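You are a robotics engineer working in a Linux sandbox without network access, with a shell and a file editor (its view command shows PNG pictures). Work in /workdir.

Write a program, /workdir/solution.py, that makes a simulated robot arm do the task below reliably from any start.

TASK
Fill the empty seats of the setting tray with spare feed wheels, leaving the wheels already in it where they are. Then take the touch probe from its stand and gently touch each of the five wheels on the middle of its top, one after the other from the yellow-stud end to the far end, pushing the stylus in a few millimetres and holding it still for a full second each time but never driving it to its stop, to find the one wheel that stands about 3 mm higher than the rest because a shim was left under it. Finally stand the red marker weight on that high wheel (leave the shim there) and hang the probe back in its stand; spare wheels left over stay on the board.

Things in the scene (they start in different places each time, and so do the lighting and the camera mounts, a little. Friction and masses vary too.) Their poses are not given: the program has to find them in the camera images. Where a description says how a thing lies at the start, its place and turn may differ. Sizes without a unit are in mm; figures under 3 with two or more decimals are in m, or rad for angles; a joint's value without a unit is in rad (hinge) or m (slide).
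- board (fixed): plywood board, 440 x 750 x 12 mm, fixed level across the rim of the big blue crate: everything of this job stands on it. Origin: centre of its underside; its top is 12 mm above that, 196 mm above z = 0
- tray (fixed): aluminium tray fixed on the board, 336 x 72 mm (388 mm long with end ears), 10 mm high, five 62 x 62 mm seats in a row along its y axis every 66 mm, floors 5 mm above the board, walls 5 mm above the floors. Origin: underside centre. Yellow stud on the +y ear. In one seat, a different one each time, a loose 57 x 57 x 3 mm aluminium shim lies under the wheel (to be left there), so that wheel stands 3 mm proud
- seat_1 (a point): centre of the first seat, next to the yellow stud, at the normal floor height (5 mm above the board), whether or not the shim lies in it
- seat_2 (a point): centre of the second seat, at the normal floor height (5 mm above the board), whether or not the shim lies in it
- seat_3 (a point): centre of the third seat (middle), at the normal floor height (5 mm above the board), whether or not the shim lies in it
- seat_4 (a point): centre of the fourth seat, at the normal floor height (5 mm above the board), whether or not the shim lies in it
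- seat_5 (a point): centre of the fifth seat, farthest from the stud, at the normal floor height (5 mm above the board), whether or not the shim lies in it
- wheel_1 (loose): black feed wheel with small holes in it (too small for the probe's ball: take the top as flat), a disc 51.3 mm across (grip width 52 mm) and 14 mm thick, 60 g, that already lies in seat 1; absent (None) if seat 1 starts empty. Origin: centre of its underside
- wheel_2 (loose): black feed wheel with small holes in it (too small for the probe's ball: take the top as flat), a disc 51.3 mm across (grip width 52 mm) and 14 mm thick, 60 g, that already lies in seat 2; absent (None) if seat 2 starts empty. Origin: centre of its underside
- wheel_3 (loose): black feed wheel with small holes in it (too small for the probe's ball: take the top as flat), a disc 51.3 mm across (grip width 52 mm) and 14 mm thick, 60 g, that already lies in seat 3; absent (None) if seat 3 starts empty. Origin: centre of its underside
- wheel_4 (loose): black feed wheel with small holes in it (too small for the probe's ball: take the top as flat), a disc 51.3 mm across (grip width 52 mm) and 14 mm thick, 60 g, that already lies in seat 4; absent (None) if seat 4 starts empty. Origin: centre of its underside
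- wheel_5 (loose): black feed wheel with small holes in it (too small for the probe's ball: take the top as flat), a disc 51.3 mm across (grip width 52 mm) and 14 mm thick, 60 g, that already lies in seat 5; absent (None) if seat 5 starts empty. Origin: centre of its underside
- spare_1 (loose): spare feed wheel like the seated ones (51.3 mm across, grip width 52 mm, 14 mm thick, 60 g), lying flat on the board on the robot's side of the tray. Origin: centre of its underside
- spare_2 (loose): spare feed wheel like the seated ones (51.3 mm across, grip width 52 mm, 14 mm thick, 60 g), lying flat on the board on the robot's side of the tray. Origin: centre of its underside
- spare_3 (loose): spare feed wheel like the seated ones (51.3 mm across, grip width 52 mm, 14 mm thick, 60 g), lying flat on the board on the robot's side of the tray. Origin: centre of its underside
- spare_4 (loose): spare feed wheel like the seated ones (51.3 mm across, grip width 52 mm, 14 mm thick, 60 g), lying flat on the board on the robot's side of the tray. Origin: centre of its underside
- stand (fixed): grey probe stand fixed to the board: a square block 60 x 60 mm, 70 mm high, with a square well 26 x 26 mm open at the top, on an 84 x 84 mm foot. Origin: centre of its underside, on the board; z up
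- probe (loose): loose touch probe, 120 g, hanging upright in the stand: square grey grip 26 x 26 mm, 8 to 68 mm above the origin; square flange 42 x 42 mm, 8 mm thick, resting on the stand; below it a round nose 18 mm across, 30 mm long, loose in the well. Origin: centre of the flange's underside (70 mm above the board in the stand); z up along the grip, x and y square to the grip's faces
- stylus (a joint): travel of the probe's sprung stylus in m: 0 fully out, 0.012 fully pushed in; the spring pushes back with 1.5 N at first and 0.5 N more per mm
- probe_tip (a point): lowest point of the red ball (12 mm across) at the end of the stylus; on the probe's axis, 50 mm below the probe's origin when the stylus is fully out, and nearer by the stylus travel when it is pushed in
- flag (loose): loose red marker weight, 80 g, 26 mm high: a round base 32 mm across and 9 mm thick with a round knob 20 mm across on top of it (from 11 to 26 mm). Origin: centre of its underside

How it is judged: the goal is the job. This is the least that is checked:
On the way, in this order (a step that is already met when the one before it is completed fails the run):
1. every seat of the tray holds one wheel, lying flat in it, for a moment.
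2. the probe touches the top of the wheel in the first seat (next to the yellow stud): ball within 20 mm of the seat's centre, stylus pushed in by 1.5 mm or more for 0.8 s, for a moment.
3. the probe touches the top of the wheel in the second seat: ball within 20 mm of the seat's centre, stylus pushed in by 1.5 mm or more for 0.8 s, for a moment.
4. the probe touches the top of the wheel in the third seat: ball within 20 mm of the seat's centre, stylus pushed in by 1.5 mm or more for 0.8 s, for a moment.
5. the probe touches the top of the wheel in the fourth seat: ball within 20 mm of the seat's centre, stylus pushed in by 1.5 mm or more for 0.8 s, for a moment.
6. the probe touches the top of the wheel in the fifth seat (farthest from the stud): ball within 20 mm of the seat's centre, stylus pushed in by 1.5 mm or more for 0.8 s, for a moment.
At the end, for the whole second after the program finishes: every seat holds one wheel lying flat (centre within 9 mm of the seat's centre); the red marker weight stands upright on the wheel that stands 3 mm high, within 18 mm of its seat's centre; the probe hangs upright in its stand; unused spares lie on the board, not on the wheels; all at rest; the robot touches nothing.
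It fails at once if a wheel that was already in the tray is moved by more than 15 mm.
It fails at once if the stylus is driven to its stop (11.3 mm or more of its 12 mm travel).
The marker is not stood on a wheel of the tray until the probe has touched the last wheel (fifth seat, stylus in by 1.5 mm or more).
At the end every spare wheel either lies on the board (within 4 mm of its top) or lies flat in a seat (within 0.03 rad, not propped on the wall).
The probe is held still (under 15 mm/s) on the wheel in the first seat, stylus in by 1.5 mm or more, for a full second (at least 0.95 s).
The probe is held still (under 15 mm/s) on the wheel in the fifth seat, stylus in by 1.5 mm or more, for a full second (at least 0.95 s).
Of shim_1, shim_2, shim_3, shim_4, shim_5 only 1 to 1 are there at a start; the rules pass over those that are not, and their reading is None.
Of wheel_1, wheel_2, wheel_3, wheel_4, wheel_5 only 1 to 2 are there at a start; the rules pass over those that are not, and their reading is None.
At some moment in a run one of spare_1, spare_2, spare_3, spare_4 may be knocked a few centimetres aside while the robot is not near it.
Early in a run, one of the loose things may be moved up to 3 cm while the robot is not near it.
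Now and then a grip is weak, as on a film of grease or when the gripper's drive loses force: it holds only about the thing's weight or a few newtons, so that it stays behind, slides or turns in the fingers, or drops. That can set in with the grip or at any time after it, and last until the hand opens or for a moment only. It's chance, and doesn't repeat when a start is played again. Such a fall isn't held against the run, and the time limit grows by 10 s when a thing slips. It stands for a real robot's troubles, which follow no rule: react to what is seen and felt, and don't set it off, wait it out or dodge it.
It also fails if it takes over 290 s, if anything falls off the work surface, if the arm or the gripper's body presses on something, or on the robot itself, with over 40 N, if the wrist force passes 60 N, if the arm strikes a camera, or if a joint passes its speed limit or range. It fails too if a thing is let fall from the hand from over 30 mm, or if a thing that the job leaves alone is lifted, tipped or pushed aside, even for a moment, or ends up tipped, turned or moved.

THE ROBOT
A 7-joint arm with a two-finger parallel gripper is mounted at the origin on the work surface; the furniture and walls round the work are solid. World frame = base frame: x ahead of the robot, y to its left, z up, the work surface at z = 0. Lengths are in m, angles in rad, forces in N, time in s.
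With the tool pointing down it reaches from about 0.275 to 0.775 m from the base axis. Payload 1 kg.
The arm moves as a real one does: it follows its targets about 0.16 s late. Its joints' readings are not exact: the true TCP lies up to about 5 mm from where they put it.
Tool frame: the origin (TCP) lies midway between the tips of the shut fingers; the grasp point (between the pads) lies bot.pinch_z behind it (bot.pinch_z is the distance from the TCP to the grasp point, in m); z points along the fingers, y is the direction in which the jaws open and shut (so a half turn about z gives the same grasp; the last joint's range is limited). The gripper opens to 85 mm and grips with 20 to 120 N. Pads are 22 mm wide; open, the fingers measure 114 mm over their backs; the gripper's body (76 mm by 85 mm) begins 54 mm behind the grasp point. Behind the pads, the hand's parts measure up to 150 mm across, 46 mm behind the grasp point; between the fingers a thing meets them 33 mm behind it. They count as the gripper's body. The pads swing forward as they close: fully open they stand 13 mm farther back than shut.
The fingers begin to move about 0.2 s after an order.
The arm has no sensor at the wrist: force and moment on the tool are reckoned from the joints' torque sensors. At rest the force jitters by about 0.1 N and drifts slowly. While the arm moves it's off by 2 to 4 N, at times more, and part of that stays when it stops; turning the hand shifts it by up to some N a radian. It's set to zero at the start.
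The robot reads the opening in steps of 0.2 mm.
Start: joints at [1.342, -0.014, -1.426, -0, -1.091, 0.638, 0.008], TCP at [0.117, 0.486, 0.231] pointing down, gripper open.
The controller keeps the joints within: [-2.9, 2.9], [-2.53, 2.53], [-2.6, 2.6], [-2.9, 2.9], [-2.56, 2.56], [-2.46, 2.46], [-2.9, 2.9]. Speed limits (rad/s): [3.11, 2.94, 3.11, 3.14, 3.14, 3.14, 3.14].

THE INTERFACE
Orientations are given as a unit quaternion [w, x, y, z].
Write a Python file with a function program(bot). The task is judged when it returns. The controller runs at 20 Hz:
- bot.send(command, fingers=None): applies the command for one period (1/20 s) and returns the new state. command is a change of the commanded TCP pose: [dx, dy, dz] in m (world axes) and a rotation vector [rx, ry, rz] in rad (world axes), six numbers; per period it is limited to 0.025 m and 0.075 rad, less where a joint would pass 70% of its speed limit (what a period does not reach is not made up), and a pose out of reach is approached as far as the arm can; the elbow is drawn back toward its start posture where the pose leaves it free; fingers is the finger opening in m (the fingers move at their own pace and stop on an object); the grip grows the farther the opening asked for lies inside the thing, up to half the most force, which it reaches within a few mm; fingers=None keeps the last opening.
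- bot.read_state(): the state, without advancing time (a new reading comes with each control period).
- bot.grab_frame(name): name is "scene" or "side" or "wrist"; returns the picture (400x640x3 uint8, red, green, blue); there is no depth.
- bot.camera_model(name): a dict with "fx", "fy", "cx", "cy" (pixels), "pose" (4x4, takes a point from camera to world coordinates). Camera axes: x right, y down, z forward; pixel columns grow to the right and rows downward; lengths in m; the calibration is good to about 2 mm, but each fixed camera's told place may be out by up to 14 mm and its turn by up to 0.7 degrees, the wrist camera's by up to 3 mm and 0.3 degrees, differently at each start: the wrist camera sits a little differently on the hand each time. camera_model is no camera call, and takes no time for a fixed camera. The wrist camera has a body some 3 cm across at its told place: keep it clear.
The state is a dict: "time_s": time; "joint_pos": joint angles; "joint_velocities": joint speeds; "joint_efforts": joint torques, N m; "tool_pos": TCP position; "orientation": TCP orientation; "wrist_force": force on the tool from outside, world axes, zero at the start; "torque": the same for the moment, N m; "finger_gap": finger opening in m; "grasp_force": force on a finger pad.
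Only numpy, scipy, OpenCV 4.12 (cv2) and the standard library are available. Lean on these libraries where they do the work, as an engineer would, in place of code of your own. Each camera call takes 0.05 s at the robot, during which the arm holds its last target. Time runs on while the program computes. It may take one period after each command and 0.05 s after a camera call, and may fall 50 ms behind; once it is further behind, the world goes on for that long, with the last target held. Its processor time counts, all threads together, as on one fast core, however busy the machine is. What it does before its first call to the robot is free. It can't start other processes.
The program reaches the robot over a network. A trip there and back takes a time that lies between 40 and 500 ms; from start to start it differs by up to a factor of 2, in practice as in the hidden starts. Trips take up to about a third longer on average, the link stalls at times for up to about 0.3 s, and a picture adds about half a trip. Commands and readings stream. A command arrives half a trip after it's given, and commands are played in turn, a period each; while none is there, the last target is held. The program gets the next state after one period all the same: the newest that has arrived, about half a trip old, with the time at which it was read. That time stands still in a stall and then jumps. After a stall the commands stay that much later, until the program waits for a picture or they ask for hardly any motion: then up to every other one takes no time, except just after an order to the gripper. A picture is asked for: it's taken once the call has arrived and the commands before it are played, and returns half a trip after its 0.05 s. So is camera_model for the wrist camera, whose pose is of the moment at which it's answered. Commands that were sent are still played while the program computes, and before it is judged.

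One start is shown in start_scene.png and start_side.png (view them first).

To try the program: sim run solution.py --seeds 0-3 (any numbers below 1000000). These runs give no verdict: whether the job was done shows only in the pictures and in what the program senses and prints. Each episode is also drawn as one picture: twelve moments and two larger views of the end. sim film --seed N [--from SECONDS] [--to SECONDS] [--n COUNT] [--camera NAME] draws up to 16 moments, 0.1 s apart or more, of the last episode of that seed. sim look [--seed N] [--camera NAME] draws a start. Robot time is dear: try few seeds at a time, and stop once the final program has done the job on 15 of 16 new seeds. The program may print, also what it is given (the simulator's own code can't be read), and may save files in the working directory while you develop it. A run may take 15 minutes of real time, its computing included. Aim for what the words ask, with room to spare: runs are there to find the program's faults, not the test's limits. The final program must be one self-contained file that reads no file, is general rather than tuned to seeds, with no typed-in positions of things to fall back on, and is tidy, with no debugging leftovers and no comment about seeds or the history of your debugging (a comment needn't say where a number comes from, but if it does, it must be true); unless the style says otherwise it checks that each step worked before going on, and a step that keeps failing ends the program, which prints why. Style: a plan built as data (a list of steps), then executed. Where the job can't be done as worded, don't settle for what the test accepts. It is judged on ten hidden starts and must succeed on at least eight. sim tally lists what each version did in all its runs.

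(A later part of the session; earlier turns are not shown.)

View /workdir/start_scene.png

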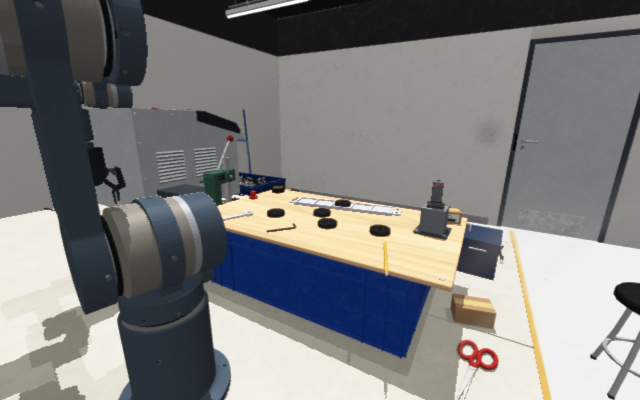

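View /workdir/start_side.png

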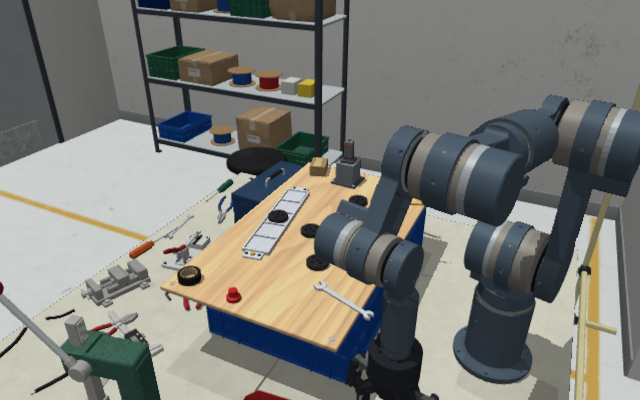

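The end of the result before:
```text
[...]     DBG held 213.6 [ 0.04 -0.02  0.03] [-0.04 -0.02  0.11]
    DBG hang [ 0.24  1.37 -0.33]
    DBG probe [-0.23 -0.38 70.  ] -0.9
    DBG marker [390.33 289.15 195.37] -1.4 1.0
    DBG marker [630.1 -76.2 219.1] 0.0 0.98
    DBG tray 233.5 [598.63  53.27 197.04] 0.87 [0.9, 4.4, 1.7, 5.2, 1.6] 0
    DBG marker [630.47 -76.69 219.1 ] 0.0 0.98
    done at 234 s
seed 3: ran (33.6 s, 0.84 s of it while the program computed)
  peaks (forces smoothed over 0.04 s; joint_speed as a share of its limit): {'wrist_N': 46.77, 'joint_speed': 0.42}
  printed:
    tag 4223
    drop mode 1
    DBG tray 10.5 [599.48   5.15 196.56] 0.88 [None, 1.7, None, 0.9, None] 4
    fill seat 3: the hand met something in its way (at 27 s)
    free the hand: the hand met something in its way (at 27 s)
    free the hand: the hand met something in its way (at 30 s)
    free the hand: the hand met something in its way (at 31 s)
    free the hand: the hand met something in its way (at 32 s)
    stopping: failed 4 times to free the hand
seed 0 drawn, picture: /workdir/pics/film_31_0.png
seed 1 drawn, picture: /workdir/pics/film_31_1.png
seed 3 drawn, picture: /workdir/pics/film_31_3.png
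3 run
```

```bash
cd /workdir; python3 - <<'E'
exec(open('dev/lib.py').read())
V,S=load(4223)
for s in S:
    if 23.2<s['time_s']<28.5: print(round(s['time_s'],2),round(s['finger_gap']*1e3,1),round(s['grasp_force'],1),s['wrist_force'],s['tool_pos']*1e3,s['target'][:3,3]*1e3)
sheet([canvas(v) for v in V[-2:]],2)
E
sim film --seed 3 --from 24 --to 28 --n 12 --camera wrist
```

```text
23.22 68.6 0.0 [ 0.2  -1.67 -1.23] [ 512.55 -123.68  199.18] [ 512.14 -124.08  198.16]
23.27 61.9 0.0 [ 0.12 -1.75 -1.12] [ 512.53 -123.67  199.13] [ 512.14 -124.08  198.16]
23.32 54.5 0.0 [ 0.78 -2.09 -1.05] [ 512.42 -123.65  198.98] [ 512.14 -124.08  198.16]
23.37 50.8 6.0 [-1.72 -2.83  4.78] [ 512.33 -123.64  198.93] [ 512.14 -124.08  198.16]
23.42 50.6 7.2 [-1.53 -2.85  5.3 ] [ 512.35 -123.64  198.93] [ 512.14 -124.08  199.2 ]
23.47 50.6 7.3 [-1.49 -2.71  5.42] [ 512.35 -123.64  198.93] [ 512.14 -124.08  201.12]
23.52 50.6 7.3 [-1.41 -2.79  5.43] [ 512.35 -123.64  198.93] [ 512.14 -124.08  202.16]
23.57 50.6 7.3 [-1.45 -2.68  5.5 ] [ 512.35 -123.64  198.93] [ 512.14 -124.08  202.16]
23.62 50.6 7.3 [-1.46 -2.73  5.39] [ 512.35 -123.64  198.93] [ 512.14 -124.08  202.16]
23.67 50.6 7.3 [-1.52 -2.73  5.4 ] [ 512.35 -123.64  198.93] [ 512.14 -124.08  202.16]
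23.72 50.6 7.3 [-1.52 -2.67  5.41] [ 512.35 -123.64  198.93] [ 512.14 -124.08  202.16]
23.77 50.6 7.2 [-1.25 -2.95  5.28] [ 512.34 -123.64  198.93] [ 512.14 -124.08  202.16]
23.82 49.6 35.2 [-4.39 -2.07 22.07] [ 512.31 -123.64  199.11] [ 512.14 -124.08  202.16]
23.87 48.4 61.5 [-0.13 -2.28  0.52] [ 512.42 -123.66  199.54] [ 512.14 -124.08  202.16]
23.92 48.4 61.5 [-0.44 -2.37  0.61] [ 512.43 -123.67  199.56] [ 512.14 -124.08  203.54]
23.97 48.4 61.5 [-0.33 -2.4   0.48] [ 512.43 -123.67  199.56] [ 512.14 -124.08  207.16]
24.02 48.4 61.5 [-0.23 -2.35 -0.67] [ 512.39 -123.66  199.58] [ 512.14 -124.08  212.29]
24.07 48.4 61.6 [ 0.2  -2.64 -1.96] [ 512.1  -123.59  200.1 ] [ 512.14 -124.08  218.16]
24.12 48.4 61.6 [-1.15 -1.35 -3.43] [ 511.7  -123.5   201.59] [ 512.14 -124.08  224.04]
24.17 48.4 61.6 [-2.11 -3.13 -2.77] [ 511.43 -123.43  204.37] [ 512.14 -124.08  229.16]
24.22 48.4 61.6 [-2.06 -1.67 -2.94] [ 511.5  -123.45  208.43] [ 512.14 -124.08  232.79]
24.27 48.4 61.6 [-1.06 -2.36 -2.98] [ 511.86 -123.54  213.37] [ 512.14 -124.08  234.16]
24.32 48.4 61.6 [-0.88 -1.52 -2.1 ] [ 512.36 -123.65  218.62] [ 512.41 -122.82  234.15]
24.37 48.4 61.6 [-1.17 -2.18 -1.8 ] [ 512.87 -123.77  223.53] [ 513.19 -119.23  234.1 ]
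24.42 48.4 61.6 [-1.58 -2.26 -2.63] [ 513.29 -123.87  227.68] [ 514.4  -113.64  234.03]
24.47 48.4 61.6 [-0.75 -3.4  -2.5 ] [ 513.45 -123.9   230.62] [ 515.97 -106.34  233.94]
24.52 48.4 61.6 [-1.26 -3.43 -2.07] [ 513.38 -123.32  232.29] [517.85 -97.65 233.83]
24.57 48.4 61.6 [-1.6  -2.9  -1.95] [ 513.49 -120.86  233.01] [519.97 -87.88 233.7 ]
24.62 48.4 61.6 [-1.56 -3.4  -2.42] [ 514.14 -116.28  233.32] [522.25 -77.33 233.57]
24.67 48.4 61.6 [-1.68 -3.25 -2.01] [ 515.39 -109.77  233.45] [524.63 -66.32 233.43]
24.72 48.4 61.6 [-1.7  -3.23 -3.07] [ 516.92 -101.76  233.45] [527.04 -55.15 233.29]
24.77 48.4 61.6 [-1.13 -3.99 -3.47] [518.62 -92.75 233.68] [529.43 -44.14 233.15]
24.82 48.4 61.6 [-1.34 -1.65 -2.25] [520.49 -82.98 234.28] [531.71 -33.59 233.02]
24.87 48.4 61.6 [-1.31 -3.74 -1.35] [522.44 -72.64 235.26] [533.82 -23.82 232.9 ]
24.92 48.4 61.6 [-1.65 -1.98 -1.68] [524.36 -61.99 236.3 ] [535.7  -15.13 232.79]
24.97 48.4 61.6 [-1.24 -2.03 -2.  ] [526.32 -51.32 236.93] [537.28  -7.83 232.69]
25.02 47.0 61.3 [-1.61 -1.06 -1.8 ] [528.61 -40.94 237.16] [538.49  -2.23 232.62]
25.07 46.5 61.4 [-1.51 -2.97 -1.54] [530.76 -31.12 237.08] [539.26   1.35 232.58]
25.12 46.3 61.4 [-1.12 -1.41 -2.04] [532.64 -22.15 236.88] [539.54   2.61 232.56]
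25.17 46.3 61.4 [-0.4  -2.47 -1.87] [534.24 -14.36 236.66] [540.93   2.67 232.56]
25.22 46.3 61.4 [-0.48 -1.4  -2.58] [535.64  -8.06 236.47] [544.76   2.84 232.56]
25.27 46.3 61.4 [-1.72 -2.21 -2.29] [537.    -3.52 236.17] [550.48   3.08 232.56]
25.32 46.3 61.4 [-1.97 -4.   -1.79] [538.36  -0.7  235.71] [557.55   3.38 232.56]
25.37 46.3 61.4 [-1.24 -2.54 -2.63] [540.31   0.87 235.22] [565.43   3.71 232.56]
25.42 46.3 61.4 [-2.32 -1.78 -2.02] [543.55   1.69 234.84] [573.58   4.06 232.56]
25.47 46.3 61.4 [-0.71 -2.8  -1.54] [548.38   2.17 234.61] [581.47   4.39 232.56]
25.52 46.3 61.4 [-2.45 -2.59 -2.66] [554.51   2.56 234.47] [588.54   4.69 232.56]
25.57 46.3 61.4 [-1.57 -2.03 -3.21] [561.46   2.91 234.4 ] [594.26   4.93 232.56]
25.62 46.3 61.4 [-1.54 -3.29 -1.37] [568.86   3.25 234.33] [598.09   5.09 232.56]
25.67 46.3 61.4 [-2.07 -3.25 -1.62] [576.27   3.57 234.2 ] [599.48   5.15 232.56]
25.72 46.3 61.4 [-1.72 -2.1  -0.68] [583.2    3.86 234.01] [599.48   5.15 231.49]
25.77 46.3 61.4 [-1.09 -1.87 -2.67] [589.13   4.1  233.75] [599.48   5.15 228.72]
25.82 46.3 61.4 [ 0.43 -1.94 -1.89] [593.62   4.31 233.41] [599.48   5.15 224.93]
25.87 46.3 61.4 [-0.56 -3.67 -1.15] [596.52   4.53 232.8 ] [599.48   5.15 220.8 ]
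25.92 46.3 61.4 [-1.55 -2.43 -1.15] [598.06   4.76 231.62] [599.48   5.15 217.01]
25.97 46.3 61.4 [-0.08 -1.84 -3.42] [598.69   4.97 230.51] [599.48   5.15 214.24]
26.02 46.3 61.4 [-2.05 -2.15 -1.74] [599.14   5.16 229.45] [599.48   5.15 213.16]
26.07 46.3 61.4 [-0.49 -2.35 -2.48] [599.93   5.32 227.21] [599.48   5.15 212.92]
26.12 46.3 61.4 [-1.21 -1.54 -1.18] [600.14   5.43 223.86] [599.48   5.15 212.28]
26.17 46.3 61.4 [-0.92 -2.1  -1.72] [599.53   5.49 220.26] [599.48   5.15 211.35]
26.22 46.3 61.4 [-2.11 -1.7  -3.13] [598.91   5.53 217.29] [599.48   5.15 210.24]
26.27 46.3 61.4 [-1.91 -2.22 -2.11] [598.75   5.56 215.26] [599.48   5.15 209.08]
26.32 46.3 63.0 [-3.51 -2.27  8.07] [598.97   5.58 214.2 ] [599.48   5.15 207.98]
26.37 46.3 64.9 [-4.1  -2.28 11.13] [599.45   5.6  214.02] [599.48   5.15 207.04]
26.42 46.3 65.9 [-4.18 -2.72 15.63] [600.1    5.61 213.89] [599.48   5.15 206.4 ]
26.47 46.3 67.7 [-6.45 -1.73 24.26] [600.52   5.62 213.69] [599.48   5.15 206.16]
26.52 46.3 69.4 [-7.65 -1.68 29.88] [600.84   5.62 213.51] [599.48   5.15 207.26]
26.57 46.3 70.5 [-8.65 -2.04 34.81] [601.2    5.63 213.39] [599.48   5.15 209.66]
26.62 46.3 71.1 [-8.62 -2.15 37.43] [601.48   5.63 213.32] [599.48   5.15 212.07]
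26.67 46.3 71.1 [-8.41 -2.29 36.7 ] [601.56   5.63 213.31] [599.48   5.15 213.16]
26.72 46.3 71.1 [-8.27 -2.16 36.62] [601.56   5.63 213.32] [599.48   5.15 214.24]
26.77 46.3 71.1 [-8.25 -2.6  36.71] [601.56   5.64 213.32] [599.48   5.15 217.01]
26.82 46.3 71.1 [-8.28 -2.41 36.41] [601.56   5.63 213.32] [599.48   5.15 220.8 ]
26.87 46.3 70.7 [-8.   -2.68 33.69] [601.56   5.63 213.35] [599.48   5.15 224.93]
26.92 46.3 68.3 [-4.02 -2.91 19.37] [601.53   5.65 213.59] [599.48   5.15 228.72]
26.97 46.3 64.0 [ 0.38 -1.78 -0.97] [601.43   5.67 214.09] [599.48   5.15 231.49]
27.02 46.3 61.9 [-1.59 -2.07 -2.64] [600.5    5.68 215.2 ] [599.55   5.17 230.16]
27.07 46.3 61.5 [-1.15 -3.19 -2.78] [599.31   5.69 217.39] [599.73   5.22 226.85]
27.12 46.3 61.4 [-1.74 -1.5  -2.56] [599.11   5.7  220.58] [599.95   5.28 222.55]
27.17 46.3 61.4 [-1.56 -3.97 -2.6 ] [599.93   5.73 223.49] [600.18   5.34 218.25]
27.22 46.3 61.4 [-1.13 -2.61 -2.37] [600.73   5.8  224.84] [600.36   5.39 214.94]
27.27 46.3 61.4 [-2.01 -2.75 -2.48] [600.71   5.86 224.87] [600.43   5.4  213.61]
27.32 46.3 61.4 [-2.47 -3.1  -1.97] [600.82   5.74 224.25] [600.43   5.4  214.66]
27.37 46.3 61.4 [-1.03 -2.81 -1.85] [601.15   5.66 222.23] [600.43   5.4  217.37]
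27.42 46.3 61.4 [-2.22 -2.72 -2.53] [600.56   5.7  219.4 ] [600.43   5.4  221.07]
27.47 46.3 61.4 [-1.54 -1.32 -3.12] [599.53   5.74 217.  ] [600.43   5.4  225.1 ]
27.52 46.3 61.4 [-2.5  -2.21 -2.66] [598.94   5.77 216.12] [600.43   5.4  228.8 ]
27.57 46.3 61.4 [-1.89 -1.86 -3.01] [598.99   5.79 216.44] [600.43   5.4  231.51]
27.62 46.3 61.4 [-0.36 -3.4  -3.11] [599.16   5.8  217.52] [600.43   5.4  232.56]
27.67 46.3 61.4 [-1.76 -3.63 -3.16] [599.02   5.8  220.16] [599.98   4.75 232.56]
27.72 46.3 61.4 [-0.96 -2.86 -2.45] [599.61   5.8  223.95] [598.69   2.86 232.56]
27.77 46.3 61.4 [-2.42 -3.52 -1.95] [600.75   5.83 227.84] [596.63  -0.16 232.56]
27.82 46.3 61.4 [-1.42 -3.77 -1.81] [601.62   5.84 230.85] [593.89  -4.19 232.56]
27.87 46.3 61.4 [-0.19 -4.16 -1.76] [601.39   5.83 232.51] [590.53  -9.11 232.56]
27.92 46.3 61.4 [-1.35 -1.9  -1.49] [600.47   5.2  233.98] [586.63 -14.83 232.56]
27.97 46.3 61.4 [-0.83 -2.1  -1.93] [598.96   3.1  235.54] [582.27 -21.22 232.56]
28.02 46.3 61.4 [-1.24 -2.25 -1.77] [596.13  -0.49 236.23] [577.54 -28.17 232.56]
28.07 46.3 61.4 [-0.92 -1.91 -2.38] [592.95  -5.31 235.98] [572.49 -35.57 232.56]
28.12 46.3 61.4 [-0.73 -2.44 -1.89] [589.13 -11.05 235.23] [567.22 -43.3  232.56]
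28.17 46.3 61.4 [-0.28 -2.75 -1.77] [584.61 -17.49 234.42] [561.79 -51.27 232.56]
28.22 46.3 61.4 [-0.98 -2.05 -1.82] [579.81 -24.44 233.83] [556.28 -59.34 232.56]
28.27 46.3 61.4 [-1.76 -0.92 -2.33] [574.9  -31.79 233.56] [550.78 -67.41 232.56]
28.32 46.3 61.4 [-0.4  -2.26 -3.05] [569.82 -39.42 233.52] [545.35 -75.38 232.56]
28.37 46.3 61.4 [-1.01 -1.2  -2.57] [564.61 -47.22 233.63] [540.07 -83.11 232.56]
28.42 46.3 61.4 [-0.59 -2.24 -2.06] [559.31 -55.14 233.76] [535.03 -90.51 232.56]
28.47 46.3 61.4 [-2.4  -1.81 -2.31] [553.94 -63.1  233.86] [530.29 -97.46 232.56]
picture: /workdir/pics/part_1_3.png
```

View /workdir/pics/part_1_3.png

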